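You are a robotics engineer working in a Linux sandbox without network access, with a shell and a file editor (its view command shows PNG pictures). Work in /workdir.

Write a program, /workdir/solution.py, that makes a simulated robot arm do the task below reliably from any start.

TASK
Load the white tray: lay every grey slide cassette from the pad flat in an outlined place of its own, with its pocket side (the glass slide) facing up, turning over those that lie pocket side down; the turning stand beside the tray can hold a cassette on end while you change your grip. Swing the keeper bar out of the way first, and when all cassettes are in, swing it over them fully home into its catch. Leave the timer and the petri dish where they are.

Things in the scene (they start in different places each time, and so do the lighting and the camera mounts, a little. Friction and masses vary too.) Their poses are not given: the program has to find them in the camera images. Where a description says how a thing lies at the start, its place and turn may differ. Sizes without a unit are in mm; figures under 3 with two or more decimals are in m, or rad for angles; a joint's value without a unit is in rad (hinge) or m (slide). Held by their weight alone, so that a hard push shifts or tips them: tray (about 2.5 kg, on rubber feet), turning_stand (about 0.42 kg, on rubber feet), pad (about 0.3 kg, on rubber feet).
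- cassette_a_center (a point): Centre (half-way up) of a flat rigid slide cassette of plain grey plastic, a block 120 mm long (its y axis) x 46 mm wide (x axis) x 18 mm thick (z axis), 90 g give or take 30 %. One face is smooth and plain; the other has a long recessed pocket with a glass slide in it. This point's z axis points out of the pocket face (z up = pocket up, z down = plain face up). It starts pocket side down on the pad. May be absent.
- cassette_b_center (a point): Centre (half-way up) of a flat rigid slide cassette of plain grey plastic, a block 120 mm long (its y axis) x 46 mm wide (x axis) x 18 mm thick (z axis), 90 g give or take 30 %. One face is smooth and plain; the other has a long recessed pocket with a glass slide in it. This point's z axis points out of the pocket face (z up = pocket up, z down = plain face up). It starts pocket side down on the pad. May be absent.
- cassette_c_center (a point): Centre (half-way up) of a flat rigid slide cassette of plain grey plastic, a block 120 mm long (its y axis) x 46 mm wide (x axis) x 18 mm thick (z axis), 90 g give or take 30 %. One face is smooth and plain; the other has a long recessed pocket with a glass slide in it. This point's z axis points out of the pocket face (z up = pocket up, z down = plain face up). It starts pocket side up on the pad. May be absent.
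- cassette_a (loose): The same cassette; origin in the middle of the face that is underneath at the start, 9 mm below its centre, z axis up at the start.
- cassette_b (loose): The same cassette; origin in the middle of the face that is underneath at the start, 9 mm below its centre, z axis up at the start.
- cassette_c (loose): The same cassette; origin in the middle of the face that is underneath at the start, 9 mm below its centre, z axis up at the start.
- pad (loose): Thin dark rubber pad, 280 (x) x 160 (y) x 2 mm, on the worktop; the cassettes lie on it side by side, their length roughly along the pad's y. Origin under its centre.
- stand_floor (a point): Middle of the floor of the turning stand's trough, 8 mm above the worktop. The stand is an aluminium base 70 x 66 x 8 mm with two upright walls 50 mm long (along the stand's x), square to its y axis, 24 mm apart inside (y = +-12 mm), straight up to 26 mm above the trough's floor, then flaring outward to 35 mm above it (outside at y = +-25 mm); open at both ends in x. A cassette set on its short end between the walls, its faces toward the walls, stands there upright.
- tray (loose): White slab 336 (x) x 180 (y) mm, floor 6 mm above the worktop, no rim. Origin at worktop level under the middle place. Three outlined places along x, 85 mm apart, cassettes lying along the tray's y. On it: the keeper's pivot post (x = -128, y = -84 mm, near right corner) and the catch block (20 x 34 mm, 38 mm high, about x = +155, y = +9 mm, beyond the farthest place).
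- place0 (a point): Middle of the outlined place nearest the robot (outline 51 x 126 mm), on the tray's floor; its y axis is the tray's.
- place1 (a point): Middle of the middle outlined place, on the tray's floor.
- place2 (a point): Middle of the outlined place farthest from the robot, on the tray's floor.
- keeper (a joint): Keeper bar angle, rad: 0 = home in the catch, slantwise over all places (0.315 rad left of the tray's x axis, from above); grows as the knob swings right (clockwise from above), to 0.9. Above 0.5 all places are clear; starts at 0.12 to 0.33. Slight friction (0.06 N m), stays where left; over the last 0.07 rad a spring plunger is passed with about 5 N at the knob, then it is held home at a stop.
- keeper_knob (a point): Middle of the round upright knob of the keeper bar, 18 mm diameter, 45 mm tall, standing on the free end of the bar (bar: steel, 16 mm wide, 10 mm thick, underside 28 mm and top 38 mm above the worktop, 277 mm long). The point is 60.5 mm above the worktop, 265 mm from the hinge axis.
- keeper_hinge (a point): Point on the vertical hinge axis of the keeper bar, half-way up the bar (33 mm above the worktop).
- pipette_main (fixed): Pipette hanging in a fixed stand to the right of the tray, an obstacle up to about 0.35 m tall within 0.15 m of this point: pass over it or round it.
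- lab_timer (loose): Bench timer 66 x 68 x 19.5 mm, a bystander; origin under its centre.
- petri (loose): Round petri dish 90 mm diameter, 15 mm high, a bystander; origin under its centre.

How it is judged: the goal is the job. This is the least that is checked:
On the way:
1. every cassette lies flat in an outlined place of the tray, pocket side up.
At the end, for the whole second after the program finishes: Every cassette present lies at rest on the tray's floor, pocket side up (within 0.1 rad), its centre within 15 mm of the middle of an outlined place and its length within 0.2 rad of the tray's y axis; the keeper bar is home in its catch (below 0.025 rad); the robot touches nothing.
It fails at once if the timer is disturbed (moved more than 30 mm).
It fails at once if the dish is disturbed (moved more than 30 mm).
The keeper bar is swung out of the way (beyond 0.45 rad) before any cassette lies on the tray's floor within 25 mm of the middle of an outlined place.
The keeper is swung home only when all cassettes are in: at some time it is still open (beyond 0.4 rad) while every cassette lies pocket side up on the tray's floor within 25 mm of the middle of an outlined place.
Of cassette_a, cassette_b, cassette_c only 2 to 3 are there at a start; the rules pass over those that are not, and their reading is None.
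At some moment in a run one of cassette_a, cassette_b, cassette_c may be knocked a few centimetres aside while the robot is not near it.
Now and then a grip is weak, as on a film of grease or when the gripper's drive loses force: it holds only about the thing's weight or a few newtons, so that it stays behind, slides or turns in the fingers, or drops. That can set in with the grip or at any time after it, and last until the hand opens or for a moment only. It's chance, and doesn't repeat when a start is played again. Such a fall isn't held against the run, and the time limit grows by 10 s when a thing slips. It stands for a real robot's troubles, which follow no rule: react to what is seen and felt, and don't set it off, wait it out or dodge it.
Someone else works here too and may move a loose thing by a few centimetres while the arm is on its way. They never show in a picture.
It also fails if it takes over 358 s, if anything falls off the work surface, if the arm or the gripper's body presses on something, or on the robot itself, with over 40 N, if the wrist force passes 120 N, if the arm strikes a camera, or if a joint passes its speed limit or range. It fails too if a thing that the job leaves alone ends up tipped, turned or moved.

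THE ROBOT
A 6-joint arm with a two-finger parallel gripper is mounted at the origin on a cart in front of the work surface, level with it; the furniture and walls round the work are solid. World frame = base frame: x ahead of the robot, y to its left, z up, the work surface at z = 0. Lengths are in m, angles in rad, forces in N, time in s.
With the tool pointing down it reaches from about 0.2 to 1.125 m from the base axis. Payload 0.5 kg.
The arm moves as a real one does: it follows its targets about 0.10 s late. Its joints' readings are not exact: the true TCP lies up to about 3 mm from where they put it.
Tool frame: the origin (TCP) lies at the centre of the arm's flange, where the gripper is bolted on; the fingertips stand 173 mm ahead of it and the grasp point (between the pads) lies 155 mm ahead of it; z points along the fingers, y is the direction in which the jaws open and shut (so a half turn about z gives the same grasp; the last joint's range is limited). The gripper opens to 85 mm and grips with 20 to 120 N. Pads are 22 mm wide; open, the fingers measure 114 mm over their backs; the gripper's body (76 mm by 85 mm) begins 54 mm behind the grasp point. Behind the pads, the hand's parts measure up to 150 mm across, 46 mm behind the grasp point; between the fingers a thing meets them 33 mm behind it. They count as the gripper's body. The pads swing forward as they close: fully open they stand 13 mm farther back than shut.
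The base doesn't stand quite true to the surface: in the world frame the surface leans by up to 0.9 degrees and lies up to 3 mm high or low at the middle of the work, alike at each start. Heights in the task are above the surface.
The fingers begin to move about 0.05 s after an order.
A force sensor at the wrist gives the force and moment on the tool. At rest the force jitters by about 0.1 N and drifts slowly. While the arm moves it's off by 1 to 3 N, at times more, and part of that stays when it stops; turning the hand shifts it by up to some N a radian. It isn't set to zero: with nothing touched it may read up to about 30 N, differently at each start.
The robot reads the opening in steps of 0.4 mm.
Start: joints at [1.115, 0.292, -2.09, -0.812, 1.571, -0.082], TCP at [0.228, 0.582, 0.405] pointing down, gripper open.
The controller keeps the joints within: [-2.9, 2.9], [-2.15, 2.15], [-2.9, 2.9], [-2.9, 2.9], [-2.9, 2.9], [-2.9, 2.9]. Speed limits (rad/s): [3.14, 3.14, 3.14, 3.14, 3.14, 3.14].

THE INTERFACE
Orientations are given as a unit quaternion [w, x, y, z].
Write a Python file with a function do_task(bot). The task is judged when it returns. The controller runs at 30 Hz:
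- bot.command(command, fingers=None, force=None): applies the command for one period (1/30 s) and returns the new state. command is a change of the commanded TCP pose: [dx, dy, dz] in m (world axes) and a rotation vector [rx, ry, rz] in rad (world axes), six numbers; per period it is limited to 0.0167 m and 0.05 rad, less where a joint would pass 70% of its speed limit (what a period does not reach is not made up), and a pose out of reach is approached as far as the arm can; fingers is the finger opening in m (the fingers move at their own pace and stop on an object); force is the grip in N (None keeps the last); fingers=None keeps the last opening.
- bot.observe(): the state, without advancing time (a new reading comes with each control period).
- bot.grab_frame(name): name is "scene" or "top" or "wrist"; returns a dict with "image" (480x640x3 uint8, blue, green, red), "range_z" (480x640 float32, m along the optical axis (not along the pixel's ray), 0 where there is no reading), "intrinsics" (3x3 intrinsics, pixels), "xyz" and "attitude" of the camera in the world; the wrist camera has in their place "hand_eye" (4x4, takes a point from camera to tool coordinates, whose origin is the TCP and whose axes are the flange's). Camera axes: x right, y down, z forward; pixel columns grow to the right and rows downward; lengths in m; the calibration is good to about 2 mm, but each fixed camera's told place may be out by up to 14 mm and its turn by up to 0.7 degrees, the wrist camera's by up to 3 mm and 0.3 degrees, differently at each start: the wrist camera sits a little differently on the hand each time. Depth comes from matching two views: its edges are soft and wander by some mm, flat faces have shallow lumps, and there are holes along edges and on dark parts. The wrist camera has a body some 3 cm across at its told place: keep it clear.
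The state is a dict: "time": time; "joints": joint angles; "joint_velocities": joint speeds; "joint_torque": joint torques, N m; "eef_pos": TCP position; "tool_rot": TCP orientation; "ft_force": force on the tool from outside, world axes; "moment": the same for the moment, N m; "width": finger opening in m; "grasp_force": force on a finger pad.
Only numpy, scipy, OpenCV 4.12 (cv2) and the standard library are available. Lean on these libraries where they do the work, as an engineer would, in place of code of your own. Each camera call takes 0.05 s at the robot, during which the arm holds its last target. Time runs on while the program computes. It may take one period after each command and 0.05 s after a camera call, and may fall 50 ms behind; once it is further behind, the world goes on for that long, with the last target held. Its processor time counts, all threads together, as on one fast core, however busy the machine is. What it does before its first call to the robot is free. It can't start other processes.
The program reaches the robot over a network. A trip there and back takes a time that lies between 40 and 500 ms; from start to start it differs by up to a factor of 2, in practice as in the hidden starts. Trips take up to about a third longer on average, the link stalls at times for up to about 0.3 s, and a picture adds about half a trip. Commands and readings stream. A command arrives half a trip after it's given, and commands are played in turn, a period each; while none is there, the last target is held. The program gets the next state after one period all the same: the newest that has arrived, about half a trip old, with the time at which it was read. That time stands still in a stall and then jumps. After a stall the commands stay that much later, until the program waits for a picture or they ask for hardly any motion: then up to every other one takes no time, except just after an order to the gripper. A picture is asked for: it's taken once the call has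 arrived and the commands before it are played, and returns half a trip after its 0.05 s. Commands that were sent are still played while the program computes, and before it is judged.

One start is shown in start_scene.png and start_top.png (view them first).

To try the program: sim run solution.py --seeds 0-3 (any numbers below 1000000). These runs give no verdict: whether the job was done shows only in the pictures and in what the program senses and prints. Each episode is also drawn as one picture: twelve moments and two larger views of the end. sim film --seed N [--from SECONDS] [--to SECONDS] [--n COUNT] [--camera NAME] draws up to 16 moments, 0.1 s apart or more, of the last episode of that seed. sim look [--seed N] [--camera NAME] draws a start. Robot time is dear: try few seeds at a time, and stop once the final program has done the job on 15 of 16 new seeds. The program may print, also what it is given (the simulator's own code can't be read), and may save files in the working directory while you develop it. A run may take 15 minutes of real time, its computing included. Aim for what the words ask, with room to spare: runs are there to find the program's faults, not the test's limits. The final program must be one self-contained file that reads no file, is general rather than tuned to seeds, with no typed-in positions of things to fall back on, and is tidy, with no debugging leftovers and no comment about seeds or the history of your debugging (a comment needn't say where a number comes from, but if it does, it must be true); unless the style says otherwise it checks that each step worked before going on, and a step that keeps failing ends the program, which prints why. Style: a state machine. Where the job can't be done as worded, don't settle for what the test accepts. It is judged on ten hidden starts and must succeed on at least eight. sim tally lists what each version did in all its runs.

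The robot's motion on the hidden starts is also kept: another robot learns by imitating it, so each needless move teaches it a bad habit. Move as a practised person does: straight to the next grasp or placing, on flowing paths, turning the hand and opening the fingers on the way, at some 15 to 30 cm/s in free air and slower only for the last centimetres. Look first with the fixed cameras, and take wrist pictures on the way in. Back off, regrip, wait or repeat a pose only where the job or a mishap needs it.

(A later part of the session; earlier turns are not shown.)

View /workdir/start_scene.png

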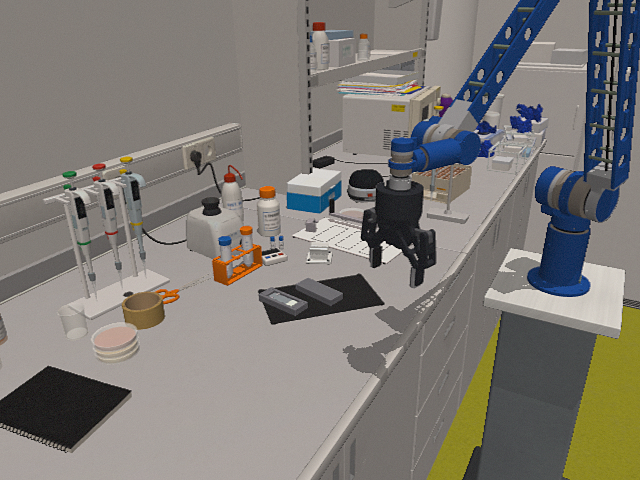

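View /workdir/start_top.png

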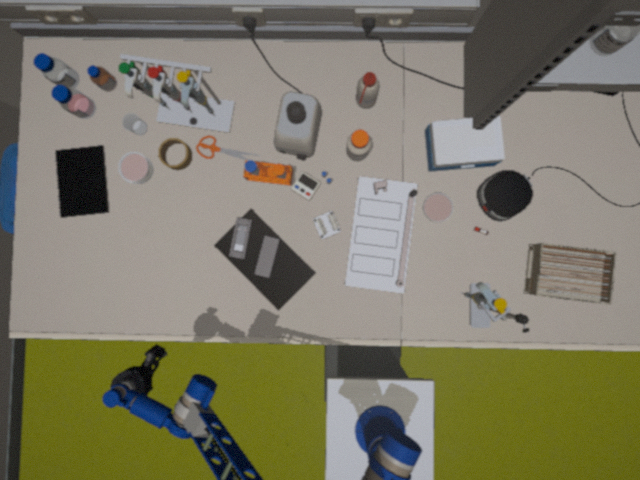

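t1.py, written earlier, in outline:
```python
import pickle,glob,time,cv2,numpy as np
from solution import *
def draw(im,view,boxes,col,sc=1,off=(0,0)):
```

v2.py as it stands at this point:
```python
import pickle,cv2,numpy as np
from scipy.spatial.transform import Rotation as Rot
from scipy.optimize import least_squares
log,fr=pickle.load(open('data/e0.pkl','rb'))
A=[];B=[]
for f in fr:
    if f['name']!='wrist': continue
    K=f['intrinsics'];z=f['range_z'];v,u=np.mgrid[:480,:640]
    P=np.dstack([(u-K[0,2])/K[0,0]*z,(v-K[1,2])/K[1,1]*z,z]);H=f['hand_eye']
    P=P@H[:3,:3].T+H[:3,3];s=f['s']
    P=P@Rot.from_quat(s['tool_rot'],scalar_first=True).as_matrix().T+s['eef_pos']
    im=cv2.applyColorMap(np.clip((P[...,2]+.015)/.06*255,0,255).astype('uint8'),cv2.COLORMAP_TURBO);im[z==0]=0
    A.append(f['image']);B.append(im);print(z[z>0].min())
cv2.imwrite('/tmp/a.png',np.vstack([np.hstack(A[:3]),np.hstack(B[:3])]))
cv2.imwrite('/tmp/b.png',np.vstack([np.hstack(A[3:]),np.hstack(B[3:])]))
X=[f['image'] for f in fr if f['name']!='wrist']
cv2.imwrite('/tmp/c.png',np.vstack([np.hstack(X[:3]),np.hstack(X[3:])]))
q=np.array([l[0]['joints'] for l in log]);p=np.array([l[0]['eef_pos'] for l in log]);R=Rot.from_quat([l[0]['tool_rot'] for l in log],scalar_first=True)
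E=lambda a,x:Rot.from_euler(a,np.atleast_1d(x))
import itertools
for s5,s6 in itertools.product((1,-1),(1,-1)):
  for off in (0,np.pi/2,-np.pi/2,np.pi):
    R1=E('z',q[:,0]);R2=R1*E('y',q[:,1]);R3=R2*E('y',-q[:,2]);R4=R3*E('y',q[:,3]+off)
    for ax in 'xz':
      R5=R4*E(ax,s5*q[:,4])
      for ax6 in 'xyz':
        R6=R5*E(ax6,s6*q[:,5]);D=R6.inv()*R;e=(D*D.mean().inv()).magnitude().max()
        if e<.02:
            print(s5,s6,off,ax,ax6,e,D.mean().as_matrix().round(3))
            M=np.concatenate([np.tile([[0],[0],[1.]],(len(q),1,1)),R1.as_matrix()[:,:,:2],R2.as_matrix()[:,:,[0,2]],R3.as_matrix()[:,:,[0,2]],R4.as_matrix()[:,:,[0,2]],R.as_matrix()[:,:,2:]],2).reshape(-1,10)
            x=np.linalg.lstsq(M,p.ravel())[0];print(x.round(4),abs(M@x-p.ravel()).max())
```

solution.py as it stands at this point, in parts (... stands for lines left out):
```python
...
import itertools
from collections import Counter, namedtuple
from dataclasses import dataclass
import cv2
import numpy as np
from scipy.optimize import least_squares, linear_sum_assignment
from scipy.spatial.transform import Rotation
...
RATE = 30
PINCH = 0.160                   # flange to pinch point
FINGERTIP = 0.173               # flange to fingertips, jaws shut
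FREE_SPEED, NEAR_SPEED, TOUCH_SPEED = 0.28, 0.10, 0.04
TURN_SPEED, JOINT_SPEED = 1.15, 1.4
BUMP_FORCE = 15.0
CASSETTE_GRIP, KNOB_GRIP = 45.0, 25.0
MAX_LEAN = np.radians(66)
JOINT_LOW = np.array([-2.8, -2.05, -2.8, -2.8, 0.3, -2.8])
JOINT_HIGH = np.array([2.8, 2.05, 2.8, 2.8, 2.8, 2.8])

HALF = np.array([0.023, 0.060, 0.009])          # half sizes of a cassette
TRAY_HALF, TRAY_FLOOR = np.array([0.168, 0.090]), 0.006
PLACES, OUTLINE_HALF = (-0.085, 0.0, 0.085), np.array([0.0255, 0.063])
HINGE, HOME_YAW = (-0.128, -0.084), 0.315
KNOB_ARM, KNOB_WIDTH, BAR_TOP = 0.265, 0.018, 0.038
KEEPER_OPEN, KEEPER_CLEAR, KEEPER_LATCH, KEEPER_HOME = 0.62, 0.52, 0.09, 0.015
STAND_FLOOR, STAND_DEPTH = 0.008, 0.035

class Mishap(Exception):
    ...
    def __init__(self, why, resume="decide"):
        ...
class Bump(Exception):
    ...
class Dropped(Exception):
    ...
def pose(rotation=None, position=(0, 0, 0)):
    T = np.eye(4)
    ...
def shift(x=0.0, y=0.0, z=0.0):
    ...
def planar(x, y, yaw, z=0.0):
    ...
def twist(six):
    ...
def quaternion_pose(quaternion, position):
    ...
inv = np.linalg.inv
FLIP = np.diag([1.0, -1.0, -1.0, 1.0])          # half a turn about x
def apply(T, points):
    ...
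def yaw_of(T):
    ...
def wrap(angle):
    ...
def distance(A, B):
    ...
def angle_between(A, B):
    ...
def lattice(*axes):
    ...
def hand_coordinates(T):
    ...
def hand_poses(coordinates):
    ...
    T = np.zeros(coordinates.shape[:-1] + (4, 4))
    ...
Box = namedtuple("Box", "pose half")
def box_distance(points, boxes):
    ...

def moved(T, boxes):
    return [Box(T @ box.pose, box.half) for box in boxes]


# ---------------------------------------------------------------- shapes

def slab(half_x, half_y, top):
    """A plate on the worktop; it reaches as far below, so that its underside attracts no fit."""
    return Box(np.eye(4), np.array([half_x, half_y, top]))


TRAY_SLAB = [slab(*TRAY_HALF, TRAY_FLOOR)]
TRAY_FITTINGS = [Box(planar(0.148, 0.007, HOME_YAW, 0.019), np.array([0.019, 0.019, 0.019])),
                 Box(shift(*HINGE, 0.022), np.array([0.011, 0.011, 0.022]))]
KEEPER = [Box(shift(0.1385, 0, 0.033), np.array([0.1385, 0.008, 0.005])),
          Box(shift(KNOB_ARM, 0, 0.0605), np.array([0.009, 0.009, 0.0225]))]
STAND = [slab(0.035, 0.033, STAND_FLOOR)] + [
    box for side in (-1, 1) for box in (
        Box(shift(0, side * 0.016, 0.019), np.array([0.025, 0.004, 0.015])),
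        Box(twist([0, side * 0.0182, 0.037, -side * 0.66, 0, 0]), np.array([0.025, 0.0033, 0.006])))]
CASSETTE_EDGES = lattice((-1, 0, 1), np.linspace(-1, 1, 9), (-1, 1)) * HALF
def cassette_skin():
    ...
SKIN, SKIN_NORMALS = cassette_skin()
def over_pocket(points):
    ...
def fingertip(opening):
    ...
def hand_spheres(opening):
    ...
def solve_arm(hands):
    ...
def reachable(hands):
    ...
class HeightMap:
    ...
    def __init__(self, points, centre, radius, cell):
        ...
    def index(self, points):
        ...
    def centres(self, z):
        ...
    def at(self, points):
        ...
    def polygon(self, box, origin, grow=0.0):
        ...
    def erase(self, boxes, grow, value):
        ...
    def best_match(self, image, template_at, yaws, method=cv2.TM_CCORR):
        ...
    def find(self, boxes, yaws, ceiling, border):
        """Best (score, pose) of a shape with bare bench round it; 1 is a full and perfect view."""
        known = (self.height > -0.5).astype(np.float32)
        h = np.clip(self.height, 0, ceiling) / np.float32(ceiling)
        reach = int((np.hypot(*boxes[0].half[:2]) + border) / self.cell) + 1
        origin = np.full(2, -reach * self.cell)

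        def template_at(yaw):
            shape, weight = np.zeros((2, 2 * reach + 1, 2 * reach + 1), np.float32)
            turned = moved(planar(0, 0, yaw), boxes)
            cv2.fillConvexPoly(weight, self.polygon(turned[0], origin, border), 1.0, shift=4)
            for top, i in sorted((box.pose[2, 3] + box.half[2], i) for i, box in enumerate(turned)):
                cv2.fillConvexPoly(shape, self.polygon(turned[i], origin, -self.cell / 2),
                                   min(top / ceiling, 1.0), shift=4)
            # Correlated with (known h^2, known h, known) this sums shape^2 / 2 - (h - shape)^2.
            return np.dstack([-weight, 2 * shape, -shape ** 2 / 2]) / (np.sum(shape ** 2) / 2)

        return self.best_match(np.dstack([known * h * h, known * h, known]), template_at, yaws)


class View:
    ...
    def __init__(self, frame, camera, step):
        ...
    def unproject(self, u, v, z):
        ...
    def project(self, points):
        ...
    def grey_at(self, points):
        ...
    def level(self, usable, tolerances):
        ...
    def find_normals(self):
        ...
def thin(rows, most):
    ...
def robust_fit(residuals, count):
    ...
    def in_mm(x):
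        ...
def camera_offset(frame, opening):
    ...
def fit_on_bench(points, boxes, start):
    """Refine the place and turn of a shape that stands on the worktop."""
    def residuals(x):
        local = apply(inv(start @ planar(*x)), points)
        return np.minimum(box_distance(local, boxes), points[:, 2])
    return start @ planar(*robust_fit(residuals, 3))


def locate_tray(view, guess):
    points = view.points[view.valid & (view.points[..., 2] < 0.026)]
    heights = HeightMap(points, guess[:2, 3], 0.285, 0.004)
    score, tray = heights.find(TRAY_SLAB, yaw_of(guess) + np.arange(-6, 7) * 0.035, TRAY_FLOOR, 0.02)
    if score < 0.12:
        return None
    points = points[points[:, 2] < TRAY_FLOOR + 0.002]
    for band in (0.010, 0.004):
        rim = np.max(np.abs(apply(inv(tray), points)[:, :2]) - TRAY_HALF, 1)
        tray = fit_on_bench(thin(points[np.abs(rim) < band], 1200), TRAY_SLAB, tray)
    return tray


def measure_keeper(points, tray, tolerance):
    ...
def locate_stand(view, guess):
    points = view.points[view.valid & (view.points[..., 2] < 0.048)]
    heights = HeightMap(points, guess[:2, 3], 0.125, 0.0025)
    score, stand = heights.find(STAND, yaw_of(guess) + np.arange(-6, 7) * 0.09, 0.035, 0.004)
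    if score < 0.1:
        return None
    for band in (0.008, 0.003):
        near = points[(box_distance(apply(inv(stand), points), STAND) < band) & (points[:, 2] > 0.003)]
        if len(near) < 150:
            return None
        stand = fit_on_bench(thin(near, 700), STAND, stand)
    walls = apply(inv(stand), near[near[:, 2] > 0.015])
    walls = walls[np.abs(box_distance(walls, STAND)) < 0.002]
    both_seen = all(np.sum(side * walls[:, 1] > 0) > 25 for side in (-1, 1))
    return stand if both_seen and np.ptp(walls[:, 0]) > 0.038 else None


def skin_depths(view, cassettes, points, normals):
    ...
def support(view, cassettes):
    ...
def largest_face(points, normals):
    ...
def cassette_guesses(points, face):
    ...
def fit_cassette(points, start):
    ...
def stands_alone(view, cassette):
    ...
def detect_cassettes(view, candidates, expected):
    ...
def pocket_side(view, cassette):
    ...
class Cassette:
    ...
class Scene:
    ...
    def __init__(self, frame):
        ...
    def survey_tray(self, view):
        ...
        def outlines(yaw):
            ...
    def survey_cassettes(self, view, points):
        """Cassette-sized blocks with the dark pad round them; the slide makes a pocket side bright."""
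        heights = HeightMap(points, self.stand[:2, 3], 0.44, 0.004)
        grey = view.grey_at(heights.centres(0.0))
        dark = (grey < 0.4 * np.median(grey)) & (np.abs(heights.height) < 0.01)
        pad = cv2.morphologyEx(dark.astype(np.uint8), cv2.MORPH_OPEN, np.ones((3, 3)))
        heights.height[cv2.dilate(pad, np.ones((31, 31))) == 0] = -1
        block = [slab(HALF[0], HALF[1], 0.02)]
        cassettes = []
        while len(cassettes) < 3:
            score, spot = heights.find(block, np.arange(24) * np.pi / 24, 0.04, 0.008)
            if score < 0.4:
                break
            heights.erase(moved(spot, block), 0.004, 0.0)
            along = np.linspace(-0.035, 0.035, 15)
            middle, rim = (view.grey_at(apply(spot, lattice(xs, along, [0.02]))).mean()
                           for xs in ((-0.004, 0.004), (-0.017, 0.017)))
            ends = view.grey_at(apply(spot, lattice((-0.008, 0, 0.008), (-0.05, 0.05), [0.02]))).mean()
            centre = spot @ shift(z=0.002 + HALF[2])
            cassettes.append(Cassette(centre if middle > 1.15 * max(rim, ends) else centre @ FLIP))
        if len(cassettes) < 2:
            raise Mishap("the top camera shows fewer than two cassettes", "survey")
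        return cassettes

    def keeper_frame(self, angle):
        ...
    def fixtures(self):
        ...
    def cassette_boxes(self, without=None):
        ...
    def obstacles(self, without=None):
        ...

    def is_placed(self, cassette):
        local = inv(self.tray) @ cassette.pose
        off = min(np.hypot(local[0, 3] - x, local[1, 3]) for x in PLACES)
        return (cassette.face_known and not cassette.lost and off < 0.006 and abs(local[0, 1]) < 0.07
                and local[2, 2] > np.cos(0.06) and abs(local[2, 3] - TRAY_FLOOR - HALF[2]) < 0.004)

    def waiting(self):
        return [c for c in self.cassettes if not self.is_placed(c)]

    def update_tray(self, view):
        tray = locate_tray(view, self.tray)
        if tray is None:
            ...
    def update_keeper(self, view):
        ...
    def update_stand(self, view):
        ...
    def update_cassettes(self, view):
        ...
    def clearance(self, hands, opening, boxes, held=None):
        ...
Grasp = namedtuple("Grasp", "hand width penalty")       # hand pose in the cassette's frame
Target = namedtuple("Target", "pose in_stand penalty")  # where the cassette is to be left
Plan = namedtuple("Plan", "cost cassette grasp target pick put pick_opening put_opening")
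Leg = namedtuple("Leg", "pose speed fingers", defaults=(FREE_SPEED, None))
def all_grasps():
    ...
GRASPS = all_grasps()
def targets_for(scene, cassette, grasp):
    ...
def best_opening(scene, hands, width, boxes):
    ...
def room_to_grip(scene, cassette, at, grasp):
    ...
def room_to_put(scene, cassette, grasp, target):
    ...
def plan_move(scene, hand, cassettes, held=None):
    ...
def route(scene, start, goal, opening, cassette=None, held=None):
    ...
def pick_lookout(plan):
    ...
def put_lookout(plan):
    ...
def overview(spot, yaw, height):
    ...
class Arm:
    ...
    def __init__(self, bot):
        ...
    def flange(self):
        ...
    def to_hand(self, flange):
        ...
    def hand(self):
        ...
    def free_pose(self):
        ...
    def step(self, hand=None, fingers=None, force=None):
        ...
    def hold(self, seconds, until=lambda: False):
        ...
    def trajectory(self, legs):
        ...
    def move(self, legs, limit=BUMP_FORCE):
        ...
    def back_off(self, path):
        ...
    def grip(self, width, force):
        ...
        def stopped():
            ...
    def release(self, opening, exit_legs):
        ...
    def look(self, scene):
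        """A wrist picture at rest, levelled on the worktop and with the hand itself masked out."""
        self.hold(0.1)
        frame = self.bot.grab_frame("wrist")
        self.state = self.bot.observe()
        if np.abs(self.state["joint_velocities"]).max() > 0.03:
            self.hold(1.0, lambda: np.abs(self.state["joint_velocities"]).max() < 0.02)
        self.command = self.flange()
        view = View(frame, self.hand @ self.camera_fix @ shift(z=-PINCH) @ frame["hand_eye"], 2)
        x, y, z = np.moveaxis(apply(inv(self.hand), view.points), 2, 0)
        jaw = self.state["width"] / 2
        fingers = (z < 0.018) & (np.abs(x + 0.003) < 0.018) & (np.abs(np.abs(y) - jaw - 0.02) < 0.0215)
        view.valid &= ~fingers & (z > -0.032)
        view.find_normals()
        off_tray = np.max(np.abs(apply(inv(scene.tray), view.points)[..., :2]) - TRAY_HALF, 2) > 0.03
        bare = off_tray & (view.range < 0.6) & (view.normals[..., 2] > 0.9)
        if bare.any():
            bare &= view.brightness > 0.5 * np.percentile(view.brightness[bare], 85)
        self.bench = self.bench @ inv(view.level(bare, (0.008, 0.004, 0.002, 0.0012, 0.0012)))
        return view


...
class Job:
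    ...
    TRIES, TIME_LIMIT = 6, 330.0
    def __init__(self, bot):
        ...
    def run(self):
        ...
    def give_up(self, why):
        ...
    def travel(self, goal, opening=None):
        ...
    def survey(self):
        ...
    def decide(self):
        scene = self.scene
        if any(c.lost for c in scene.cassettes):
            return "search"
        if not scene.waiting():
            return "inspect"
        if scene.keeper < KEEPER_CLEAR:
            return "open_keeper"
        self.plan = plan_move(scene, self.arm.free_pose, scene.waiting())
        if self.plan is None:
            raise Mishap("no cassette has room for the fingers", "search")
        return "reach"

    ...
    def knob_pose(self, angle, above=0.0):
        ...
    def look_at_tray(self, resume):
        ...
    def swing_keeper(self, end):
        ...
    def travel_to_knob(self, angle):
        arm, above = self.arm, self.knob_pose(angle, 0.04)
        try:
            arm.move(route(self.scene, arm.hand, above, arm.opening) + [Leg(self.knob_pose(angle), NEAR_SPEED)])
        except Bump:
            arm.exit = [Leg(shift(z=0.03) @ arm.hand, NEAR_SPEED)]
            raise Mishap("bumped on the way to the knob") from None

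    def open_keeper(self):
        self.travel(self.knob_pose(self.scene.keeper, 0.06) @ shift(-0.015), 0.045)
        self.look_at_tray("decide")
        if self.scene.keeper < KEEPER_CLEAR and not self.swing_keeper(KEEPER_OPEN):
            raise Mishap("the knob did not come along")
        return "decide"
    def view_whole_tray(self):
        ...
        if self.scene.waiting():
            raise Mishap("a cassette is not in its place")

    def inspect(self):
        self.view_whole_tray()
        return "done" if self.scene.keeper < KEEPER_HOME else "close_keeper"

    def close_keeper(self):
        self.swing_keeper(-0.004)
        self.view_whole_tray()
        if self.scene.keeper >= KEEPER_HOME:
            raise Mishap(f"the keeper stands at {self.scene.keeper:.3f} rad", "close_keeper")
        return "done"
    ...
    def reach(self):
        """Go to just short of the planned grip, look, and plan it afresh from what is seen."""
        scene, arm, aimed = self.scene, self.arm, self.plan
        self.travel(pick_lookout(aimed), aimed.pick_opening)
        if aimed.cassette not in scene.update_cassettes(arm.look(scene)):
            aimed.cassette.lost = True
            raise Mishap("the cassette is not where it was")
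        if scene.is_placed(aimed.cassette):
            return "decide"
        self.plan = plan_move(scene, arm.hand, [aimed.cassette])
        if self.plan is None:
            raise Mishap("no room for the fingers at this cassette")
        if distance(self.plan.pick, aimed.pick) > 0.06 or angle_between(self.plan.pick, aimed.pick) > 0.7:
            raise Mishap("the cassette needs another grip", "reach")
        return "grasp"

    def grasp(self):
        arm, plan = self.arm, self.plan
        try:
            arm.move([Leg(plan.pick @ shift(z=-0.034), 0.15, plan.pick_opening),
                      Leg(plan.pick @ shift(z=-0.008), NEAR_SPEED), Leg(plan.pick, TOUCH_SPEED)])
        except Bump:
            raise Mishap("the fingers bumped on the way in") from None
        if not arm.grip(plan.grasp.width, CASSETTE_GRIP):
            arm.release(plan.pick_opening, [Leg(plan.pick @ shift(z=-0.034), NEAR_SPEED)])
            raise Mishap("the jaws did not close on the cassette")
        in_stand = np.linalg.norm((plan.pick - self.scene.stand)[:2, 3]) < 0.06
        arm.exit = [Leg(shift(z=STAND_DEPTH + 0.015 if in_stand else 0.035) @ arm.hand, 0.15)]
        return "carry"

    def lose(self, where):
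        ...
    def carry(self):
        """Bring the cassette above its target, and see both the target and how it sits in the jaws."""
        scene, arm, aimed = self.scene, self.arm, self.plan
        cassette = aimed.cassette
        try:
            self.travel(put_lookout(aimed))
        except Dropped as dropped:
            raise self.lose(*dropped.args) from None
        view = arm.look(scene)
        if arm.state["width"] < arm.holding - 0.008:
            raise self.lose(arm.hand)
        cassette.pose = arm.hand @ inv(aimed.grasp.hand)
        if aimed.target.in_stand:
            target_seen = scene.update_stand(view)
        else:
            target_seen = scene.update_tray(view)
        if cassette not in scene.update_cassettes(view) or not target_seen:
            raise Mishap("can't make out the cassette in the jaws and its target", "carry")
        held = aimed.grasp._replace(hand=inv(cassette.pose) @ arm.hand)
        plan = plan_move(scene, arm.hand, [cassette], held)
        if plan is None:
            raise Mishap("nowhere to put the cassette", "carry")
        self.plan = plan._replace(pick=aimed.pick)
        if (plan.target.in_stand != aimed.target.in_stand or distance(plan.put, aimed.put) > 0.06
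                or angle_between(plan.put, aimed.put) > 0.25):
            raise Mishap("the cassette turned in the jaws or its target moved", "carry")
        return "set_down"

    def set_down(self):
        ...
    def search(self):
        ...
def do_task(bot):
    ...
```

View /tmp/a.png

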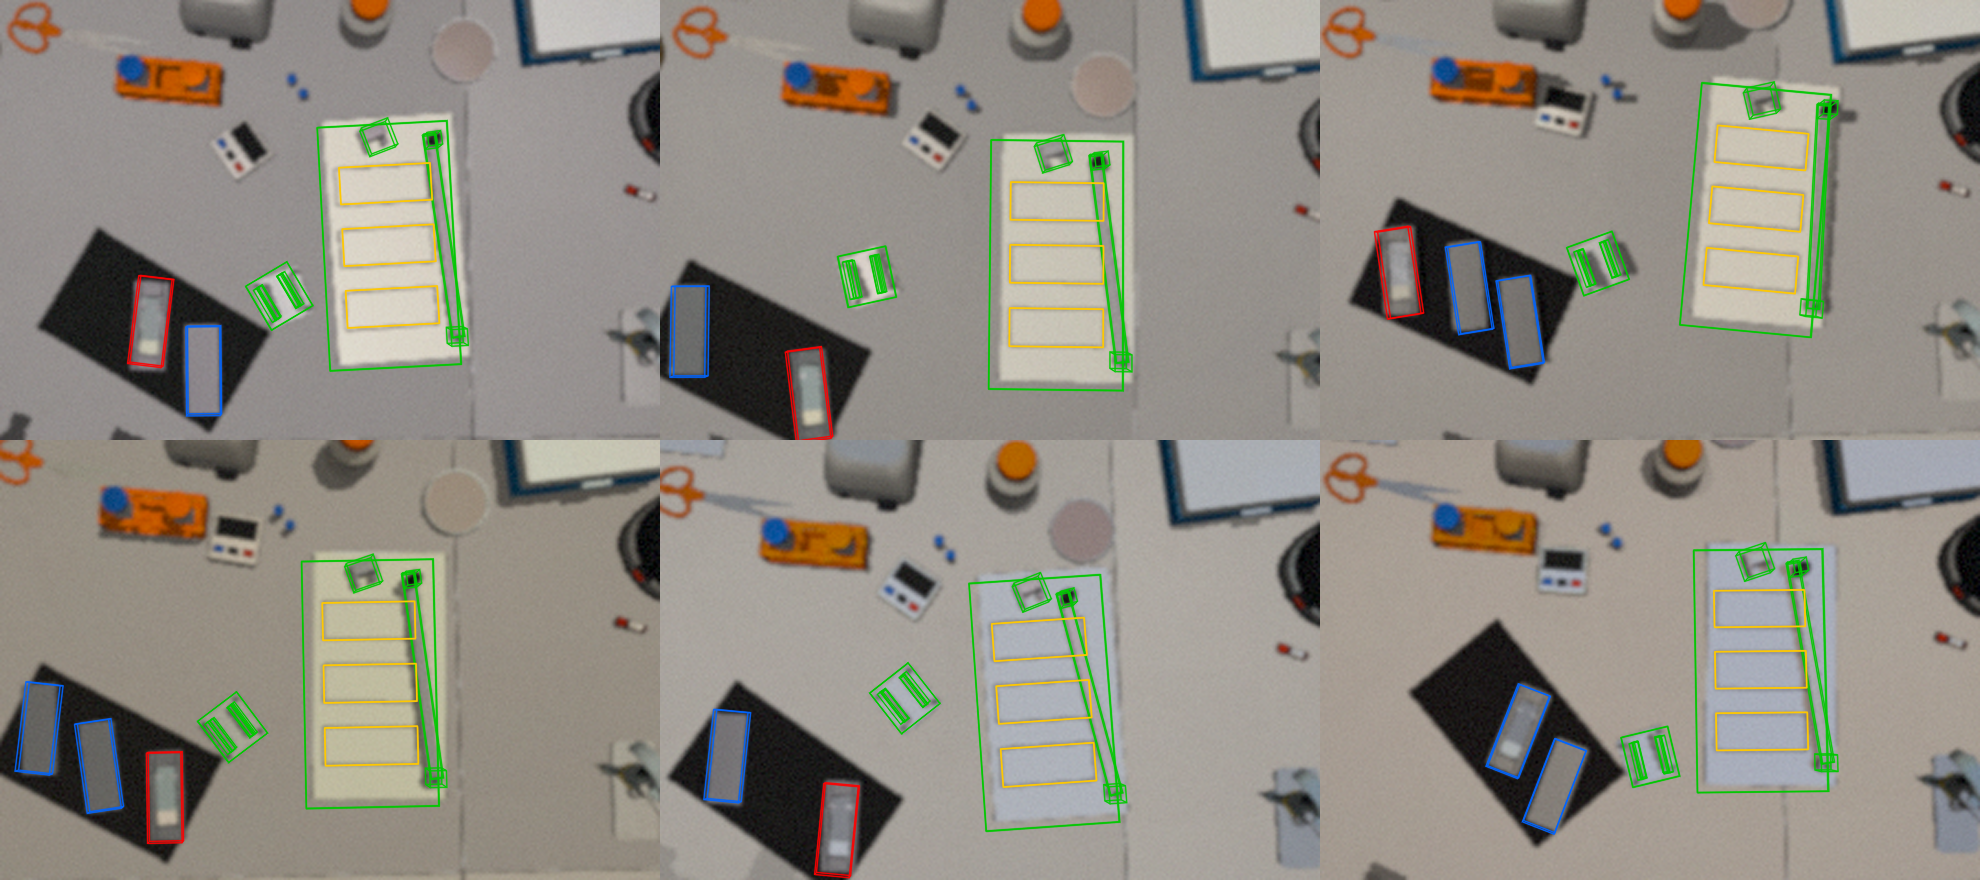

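```bash
cd /workdir; cat > t2.py <<'E'
from t1 import *
import solution
log,fr=pickle.load(open('data/e0.pkl','rb'));W=[f for f in fr if f['name']=='wrist']
c=pickle.load(open('data/c2_867.pkl','rb'))
class Bot:
    def observe(s): return s.st
    def command(s,*a): return s.st
    def grab_frame(s,n): return s.f
b=Bot();b.st=c['s'];b.f=c['wrist'];arm=Arm(b);s=Scene(fr[0]);s.registered=True
A=[];O=[]
for i,f in enumerate(W):
    b.f=f;b.st=f['s2'];t=time.time();v=arm.look(s);t1=time.time()
    a=i in(1,3,5) and s.update_tray(v);t2=time.time();k=s.update_stand(v);t3=time.time();seen=s.update_cassettes(v);t4=time.time()
    print(i,a,k,len(seen),np.diff([t,t1,t2,t3,t4]).round(3),arm.bench[:3,2].round(4),arm.bench[2,3].round(4))
    print('  tray',s.tray[:2,3].round(4),round(yaw_of(s.tray),4),'stand',s.stand[:2,3].round(4),round(yaw_of(s.stand),3))
    for q in seen: print('   ',q.pose[:3,3].round(4),round(yaw_of(q.pose),3),q.pose[:3,2].round(3),support(v,q.pose[None]))
    im=f['image'].copy();drawscene(im,v,s);A.append(im)
    if a:
        x,y=np.mgrid[-200:200,-120:120]/1000;g=v.grey_at(apply(s.tray,np.dstack([x,y,0*x+.006])))
        bh=cv2.morphologyEx(g,cv2.MORPH_BLACKHAT,np.ones((7,7)))
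        px=bh[:,90:150].mean(1);py=bh[190:320].mean(0)
        for p,o in((px,200),(py,120)):print('  lines',[round(j-o+(p[j+1]-p[j-1])/(p[j-1:j+2].sum()),1) for j in range(2,len(p)-2) if p[j]==p[j-2:j+3].max() and p[j]>12])
        P=apply(inv(s.tray),v.points[v.valid]);P=P[(abs(P[:,2]-.006)<.0015)&(abs(P[:,:2])<[.19,.11]).all(1)];print('  ext',np.percentile(P,[.1,50,99.9],axis=0).round(4).tolist())
cv2.imwrite('/tmp/a.png',np.vstack([np.hstack(A[:3]),np.hstack(A[3:6])]))
for p in sorted(glob.glob('data/c*')):
    f=pickle.load(open(p,'rb'))['top'];s=Scene(f)
    view=View(f,quaternion_pose(f['attitude'],f['xyz']),1);view.level((view.points[...,0]>.3)&(np.hypot(view.points[...,0],view.points[...,1])<1),(0.03, 0.015, 0.008, 0.005, 0.004))
    for q in s.cassettes:
        g=view.grey_at(apply(planar(*q.pose[:2,3],yaw_of(q.pose)),lattice(np.linspace(-.012,.012,7),np.linspace(-.045,.045,25),[.02])));a=np.percentile(g,[25,95]);print(round(a[1]/a[0],2),end=' ')
    print()
E
OMP_NUM_THREADS=1 python3 t2.py
```

View /tmp/a.png

```text
0 False True 3 [0.018 0.    0.055 0.025] [ 0.0084 -0.0118  0.9999] -0.0005
  tray [ 0.59  -0.018] -0.125 stand [0.5111 0.1936] 0.402
    [0.4368 0.3023 0.0112] -1.479 [-0.001  0.005 -1.   ] (array([180]), array([4]))
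    [0.5094 0.4665 0.0111] -1.541 [-0.     0.006  1.   ] (array([207]), array([11]))
    [0.4867 0.3752 0.0111] 1.629 [ 0.003 -0.005 -1.   ] (array([149]), array([11]))
1 True False 0 [0.016 0.053 0.053 0.003] [ 0.0079 -0.0133  0.9999] 0.0001
  tray [ 0.6066 -0.0483] -0.1191 stand [0.5111 0.1936] 0.402
  lines [np.float32(-120.1), np.float32(-69.2), np.float32(-35.2), np.float32(15.8), np.float32(49.8), np.float32(100.8), np.float32(130.0), np.float32(133.0), np.float32(138.0)]
  lines [np.float32(-90.0), np.float32(-67.1), np.float32(-49.2), np.float32(76.3)]
  ext [[-0.1234, -0.0885, 0.0045], [0.0621, 0.0095, 0.0063], [0.1826, 0.0888, 0.0075]]
2 False True 2 [0.019 0.    0.056 0.031] [ 0.009  -0.0152  0.9998] 0.0002
  tray [ 0.6066 -0.0483] -0.1191 stand [0.5094 0.195 ] 0.407
    [0.5081 0.4679 0.0111] -1.542 [-0.001  0.004  1.   ] (array([228]), array([12]))
    [0.4853 0.3758 0.0112] 1.63 [ 0.002 -0.    -1.   ] (array([235]), array([8]))
3 True False 0 [0.016 0.047 0.027 0.003] [ 0.0145 -0.0081  0.9999] 0.0036
  tray [ 0.6064 -0.0523] -0.1205 stand [0.5094 0.195 ] 0.407
  lines [np.float32(-120.3), np.float32(-69.3), np.float32(-35.8), np.float32(15.2), np.float32(49.2), np.float32(100.2)]
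  lines [np.float32(-49.0), np.float32(76.9)]
  ext [[-0.1667, -0.0873, 0.0045], [-0.0289, 0.0053, 0.0063], [0.1807, 0.09, 0.0075]]
4 False True 3 [0.014 0.    0.047 0.028] [ 0.0057 -0.0167  0.9998] -0.0005
  tray [ 0.6064 -0.0523] -0.1205 stand [0.5099 0.1964] 0.419
    [0.4365 0.3055 0.0111] -1.478 [ 0.008  0.    -1.   ] (array([219]), array([16]))
    [0.5095 0.4694 0.0106] 1.591 [-0.001 -0.008  1.   ] (array([196]), array([11]))
    [0.4862 0.3772 0.0108] 1.632 [ 0.012  0.    -1.   ] (array([210]), array([14]))
5 True False 0 [0.015 0.054 0.027 0.002] [ 0.0144 -0.0114  0.9998] 0.0017
  tray [ 0.6057 -0.0482] -0.1144 stand [0.5099 0.1964] 0.419
  lines [np.float32(-121.0), np.float32(-70.0), np.float32(-36.0), np.float32(15.0), np.float32(49.0), np.float32(100.0), np.float32(166.0)]
  lines [np.float32(-74.0), np.float32(-49.1), np.float32(76.9)]
  ext [[-0.1676, -0.0779, 0.0045], [-0.0088, 0.0121, 0.0063], [0.1676, 0.0893, 0.0075]]
1.04 1.43 
1.04 1.69 
1.04 1.4 1.05 
1.58 1.05 1.03 
1.51 1.04 
1.04 1.44
```

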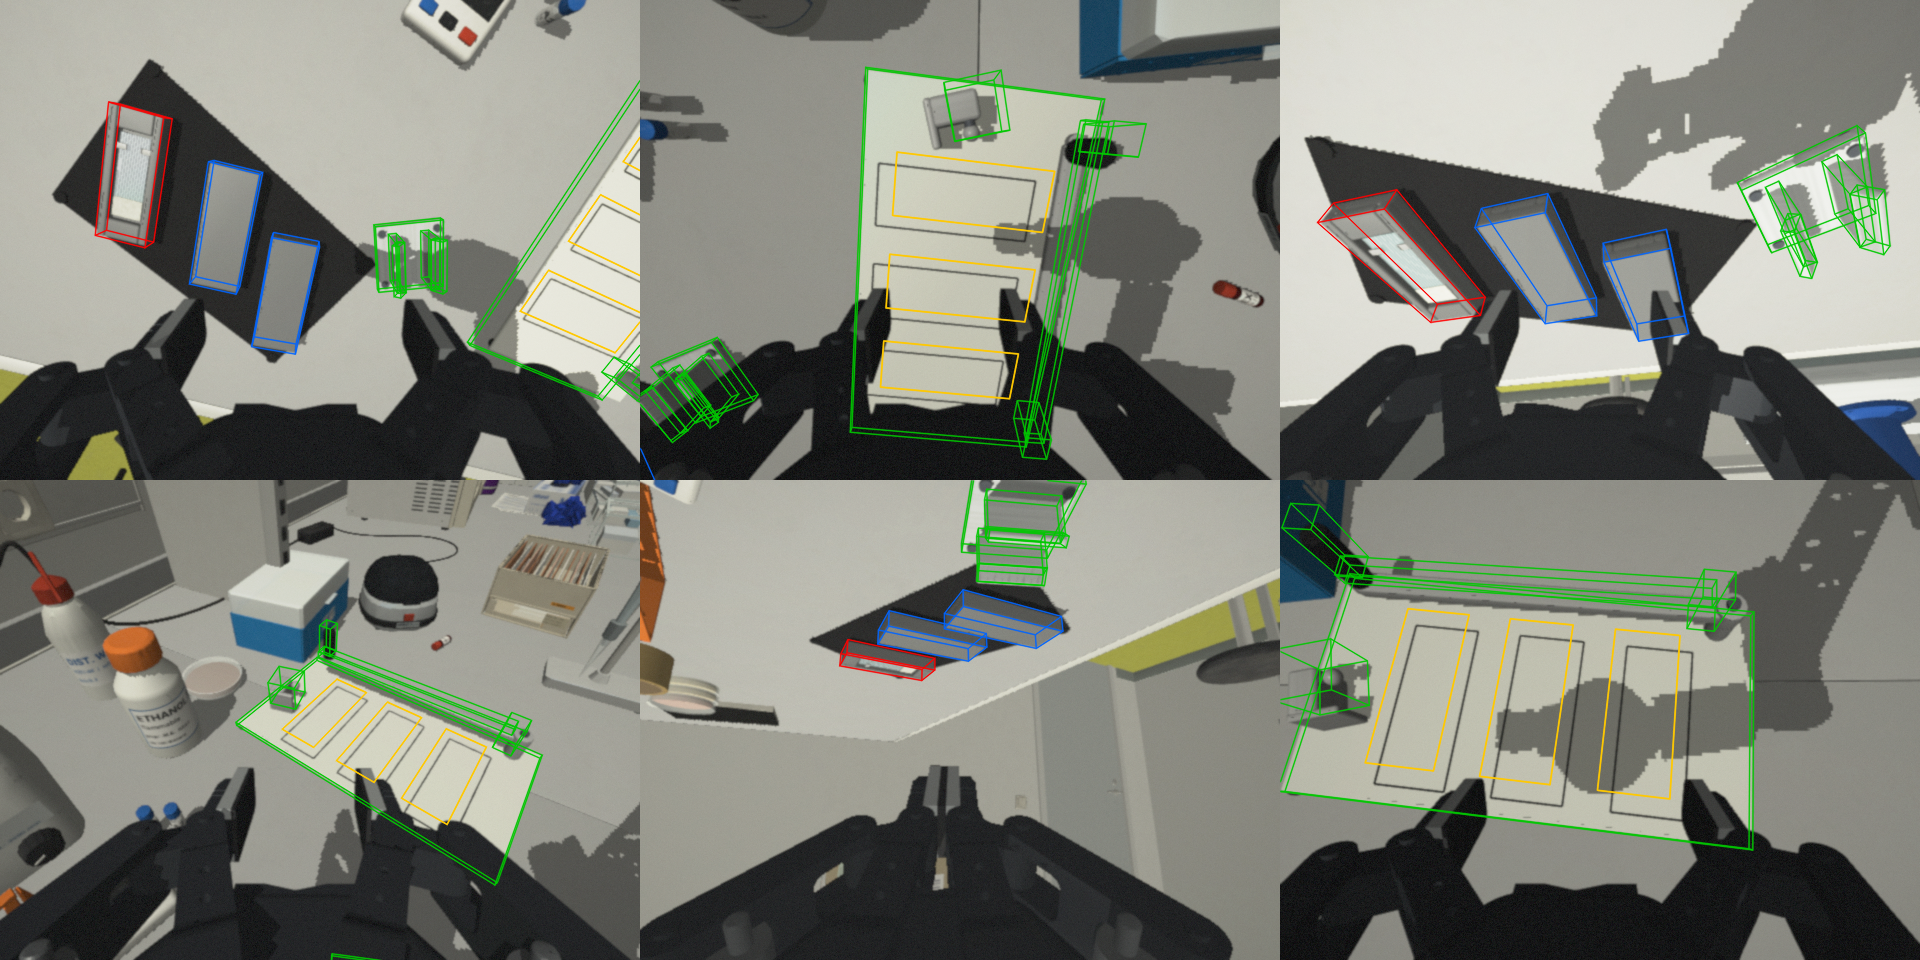

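```bash
cd /workdir; python3 - <<'E'
s=open('solution.py').read()
def rep(a,b):
    global s
    assert s.count(a)==1,a
    s=s.replace(a,b)
rep("TRAY_HALF, TRAY_FLOOR = np.array([0.168, 0.090]), 0.006","TRAY_MIDDLE, TRAY_HALF, TRAY_FLOOR = np.array([0.010, -0.014]), np.array([0.168, 0.090]), 0.006")
rep("def slab(half_x, half_y, top):","def slab(half_x, half_y, top, middle=(0, 0)):")
rep("Box(np.eye(4), np.array([half_x, half_y, top]))","Box(shift(*middle), np.array([half_x, half_y, top]))")
rep("slab(*TRAY_HALF, TRAY_FLOOR)]","slab(*TRAY_HALF, TRAY_FLOOR, TRAY_MIDDLE)]")
rep("reach = int((np.hypot(*boxes[0].half[:2]) + border)","reach = int((np.hypot(*(boxes[0].half + np.abs(boxes[0].pose[:3, 3]))[:2]) + border)")
rep("guess[:2, 3], 0.285, 0.004","guess[:2, 3], 0.3, 0.004")
rep("""        rim = np.max(np.abs(apply(inv(tray), points)[:, :2]) - TRAY_HALF, 1)
        tray = fit_on_bench(thin(points[np.abs(rim) < band], 1200), TRAY_SLAB, tray)""","""        tray = fit_on_bench(thin(points[np.abs(beyond_tray(points, tray)) < band], 1200), TRAY_SLAB, tray)""")
rep("def locate_tray(","""def beyond_tray(points, tray):
    \"\"\"How far outside the tray's edge the points lie, seen from above.\"\"\"
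    return np.max(np.abs(apply(inv(tray), points)[..., :2] - TRAY_MIDDLE) - TRAY_HALF, -1)


def locate_tray(""")
rep("""        off_tray = np.max(np.abs(apply(inv(scene.tray), view.points)[..., :2]) - TRAY_HALF, 2) > 0.03
        bare = off_tray &""","""        bare = (beyond_tray(view.points, scene.tray) > 0.03) &""")
a=s.index("            along = np.linspace(-0.035, 0.035, 15)");b=s.index("        if len(cassettes) < 2")
s=s[:a]+"""            face = lattice(np.linspace(-0.012, 0.012, 7), np.linspace(-0.045, 0.045, 25), [0.02])
            plastic, brightest = np.percentile(view.grey_at(apply(spot, face)), [25, 95])
            centre = spot @ shift(z=0.002 + HALF[2])
            cassettes.append(Cassette(centre if brightest > 1.2 * plastic else centre @ FLIP))
"""+s[b:]
rep("near[near[:, 2] > 0.015]","near[near[:, 2] > 0.026]")
rep("""        if aimed.cassette not in scene.update_cassettes(arm.look(scene)):
""","""        view = arm.look(scene)
        if not scene.in_stand(aimed.cassette):
            scene.update_stand(view)
        if aimed.cassette not in scene.update_cassettes(view):
""")
rep("    def waiting(self):","""    def in_stand(self, cassette):
        return np.linalg.norm((cassette.pose - self.stand)[:2, 3]) < 0.04

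    def waiting(self):""")
rep("""        in_stand = np.linalg.norm((plan.pick - self.scene.stand)[:2, 3]) < 0.06
        arm.exit = [Leg(shift(z=STAND_DEPTH + 0.015 if in_stand else 0.035) @ arm.hand, 0.15)]""","""        lift = STAND_DEPTH + 0.015 if self.scene.in_stand(plan.cassette) else 0.035
        arm.exit = [Leg(shift(z=lift) @ arm.hand, 0.15)]""")
open('solution.py','w').write(s)
E
cat > harness.py <<'E'

# ---- dev harness
import pickle as _pk, copy as _cp, os as _os, time as _tm
class _Rec:
    def __init__(s,b): s.b=b;s.log=[];s.frames=[]
    def observe(s): return s.b.observe()
    def command(s,c,f=None,force=None):
        st=s.b.command(c,f,force);s.log.append((st,np.array(c),f,_cur[0]));return st
    def grab_frame(s,n):
        f=s.b.grab_frame(n);f['name']=n;f['s']=s.b.observe();f['state']=_cur[0];s.frames.append(f);return f
_cur=['']
def do_task(bot):
    import traceback
    rec=_Rec(bot);job=Job(rec);shots=[];trace=[]
    def snap():
        if shots and 'after' not in shots[-1]: shots[-1]['after']=st()
    def st():
        s=job.scene;return dict(tray=s.tray.copy(),keeper=s.keeper,stand=s.stand.copy(),cassettes=[(c.pose.copy(),c.face_known,c.lost) for c in s.cassettes])
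    look=job.arm.look;mv=job.arm.move
    def look2(scene):
        snap();b=st();v=look(scene);shots.append(dict(i=len(rec.frames)-1,camera=v.camera.copy(),before=b,bench=job.arm.bench.copy(),hand=job.arm.hand));return v
    def mv2(*a):
        snap();return mv(*a)
    job.arm.look=look2;job.arm.move=mv2
    for n in ('survey','decide','open_keeper','inspect','close_keeper','reach','grasp','carry','set_down','search','nudge'):
        if not hasattr(job,n): continue
        def w(f=getattr(job,n),n=n):
            _cur[0]=n;p=job.plan;x=''
            if n in('grasp','set_down','reach'):
                h=hand_coordinates(p.pick if n!='set_down' else p.put)
                x='%s %s open %s %s'%((h[:3]*1e3).round(1),np.degrees(h[3:]).round(),p.pick_opening if n!='set_down' else p.put_opening,'stand' if p.target.in_stand else 'tray')
            trace.append('%.1f %s %s'%(job.arm.state['time'],n,x));return f()
        setattr(job,n,w)
    try: job.run()
    except Exception: traceback.print_exc(file=__import__('sys').stdout)
    snap();s=job.scene
    if s:
        print('keeper %.4f'%s.keeper,[((inv(s.tray)@c.pose)[:3,3]*1e3).round(1).tolist()+[round(float((inv(s.tray)@c.pose)[0,1]),3),round(float(c.pose[2,2]))] for c in s.cassettes])
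    name='/workdir/runs/%d_%d.pkl'%(len(_os.listdir('/workdir/runs')),_os.getpid());print(name)
    _pk.dump(dict(log=rec.log,frames=rec.frames,shots=shots,trace=trace,fix=job.arm.camera_fix,clutter=(s.clutter.height,s.clutter.corner) if s else None),open(name,'wb'))
E
cat > show.py <<'E'
import sys
from t1 import *
d=pickle.load(open(sys.argv[1],'rb'));print('\n'.join(d['trace']))
A=[]
for k,sh in enumerate(d['shots']):
    f=d['frames'][sh['i']];a=sh['after'];s=Scene.__new__(Scene);s.tray,s.keeper,s.stand=a['tray'],a['keeper'],a['stand'];s.cassettes=[Cassette(*c) for c in a['cassettes']]
    v=View(f,sh['camera'],8);im=f['image'].copy();drawscene(im,v,s);cv2.putText(im,'%d %s %.1f'%(k,f['state'],f['s']['time']),(5,470),0,.7,(0,255,255),2);A.append(im)
if len(sys.argv)>2: A=A[int(sys.argv[2]):int(sys.argv[3])]
n=3 if len(A)<=9 else 4
while len(A)%n: A.append(A[0]*0)
im=np.vstack([np.hstack(A[i:i+n]) for i in range(0,len(A),n)]);cv2.imwrite('/tmp/a.png',cv2.resize(im,None,fx=3/n,fy=3/n,interpolation=cv2.INTER_AREA))
L=d['log'];t=np.array([l[0]['time'] for l in L]);F=np.array([l[0]['ft_force'] for l in L]);F-=F[0]
sp=np.array([l[0]['eef_pos']+.16*quaternion_pose(l[0]['tool_rot'],(0,0,0))[:3,2] for l in L])
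im=np.full((900,1900,3),255,'uint8');X=t/t[-1]*1880
def pl(y,y0,sc,c): cv2.line(im,(0,y0),(1900,y0),(200,)*3);cv2.polylines(im,[np.c_[X,y0-y*sc].astype('i4')],False,c)
for i,c in enumerate([(0,0,255),(0,160,0),(255,0,0)]): pl(F[:,i],150,10,c)
pl(np.array([l[0]['width'] for l in L]),450,2000,(0,0,0));pl(np.array([l[0]['grasp_force'] for l in L]),450,2,(0,0,255));pl(sp[:,2],880,1500,(255,0,0))
pl(np.r_[0,np.linalg.norm(np.diff(sp,axis=0),axis=1)/np.maximum(np.diff(t),.033)],880,1000,(0,150,0))
for x in d['trace']:
    x=x.split();u=int(float(x[0])/t[-1]*1880)
    if x[1]!='decide': cv2.line(im,(u,0),(u,900),(220,)*3);cv2.putText(im,x[1][:5]+x[0],(u,480+(u//7%3)*14),0,.4,0)
cv2.imwrite('/tmp/b.png',im)
E
mkdir -p runs; cat > dev.sh <<'E'
cat solution.py harness.py > dev.py; sim run dev.py --seeds $1
E
sh dev.sh 2
```

```text
seed 2: ran (19.12 s, 0.76 s of it while the program computed)
  peaks (forces smoothed over 0.04 s; joint_speed as a share of its limit): {'wrist_N': 39.93, 'joint_speed': 0.17}; upsets: ['tray was moved 19 mm at 4.5 s']
  printed:
    14.0 s, carry: bumped into something on the way
    14.3 s, carry: bumped into something on the way
    15.3 s, carry: bumped into something on the way
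    15.5 s, carry: bumped into something on the way
    16.5 s, carry: bumped into something on the way
    16.8 s, carry: bumped into something on the way
    Stopped: carry keeps failing: bumped into something on the way
    keeper 0.6200 [[-146.9, 488.3, 11.2, 0.989, 1], [-181.3, 308.9, 11.0, 0.969, -1], [-158.3, 393.3, 11.3, -0.985, -1]]
    /workdir/runs/0_1124.pkl
seed 2 drawn, picture: /workdir/pics/film_8_2.png
1 run
```

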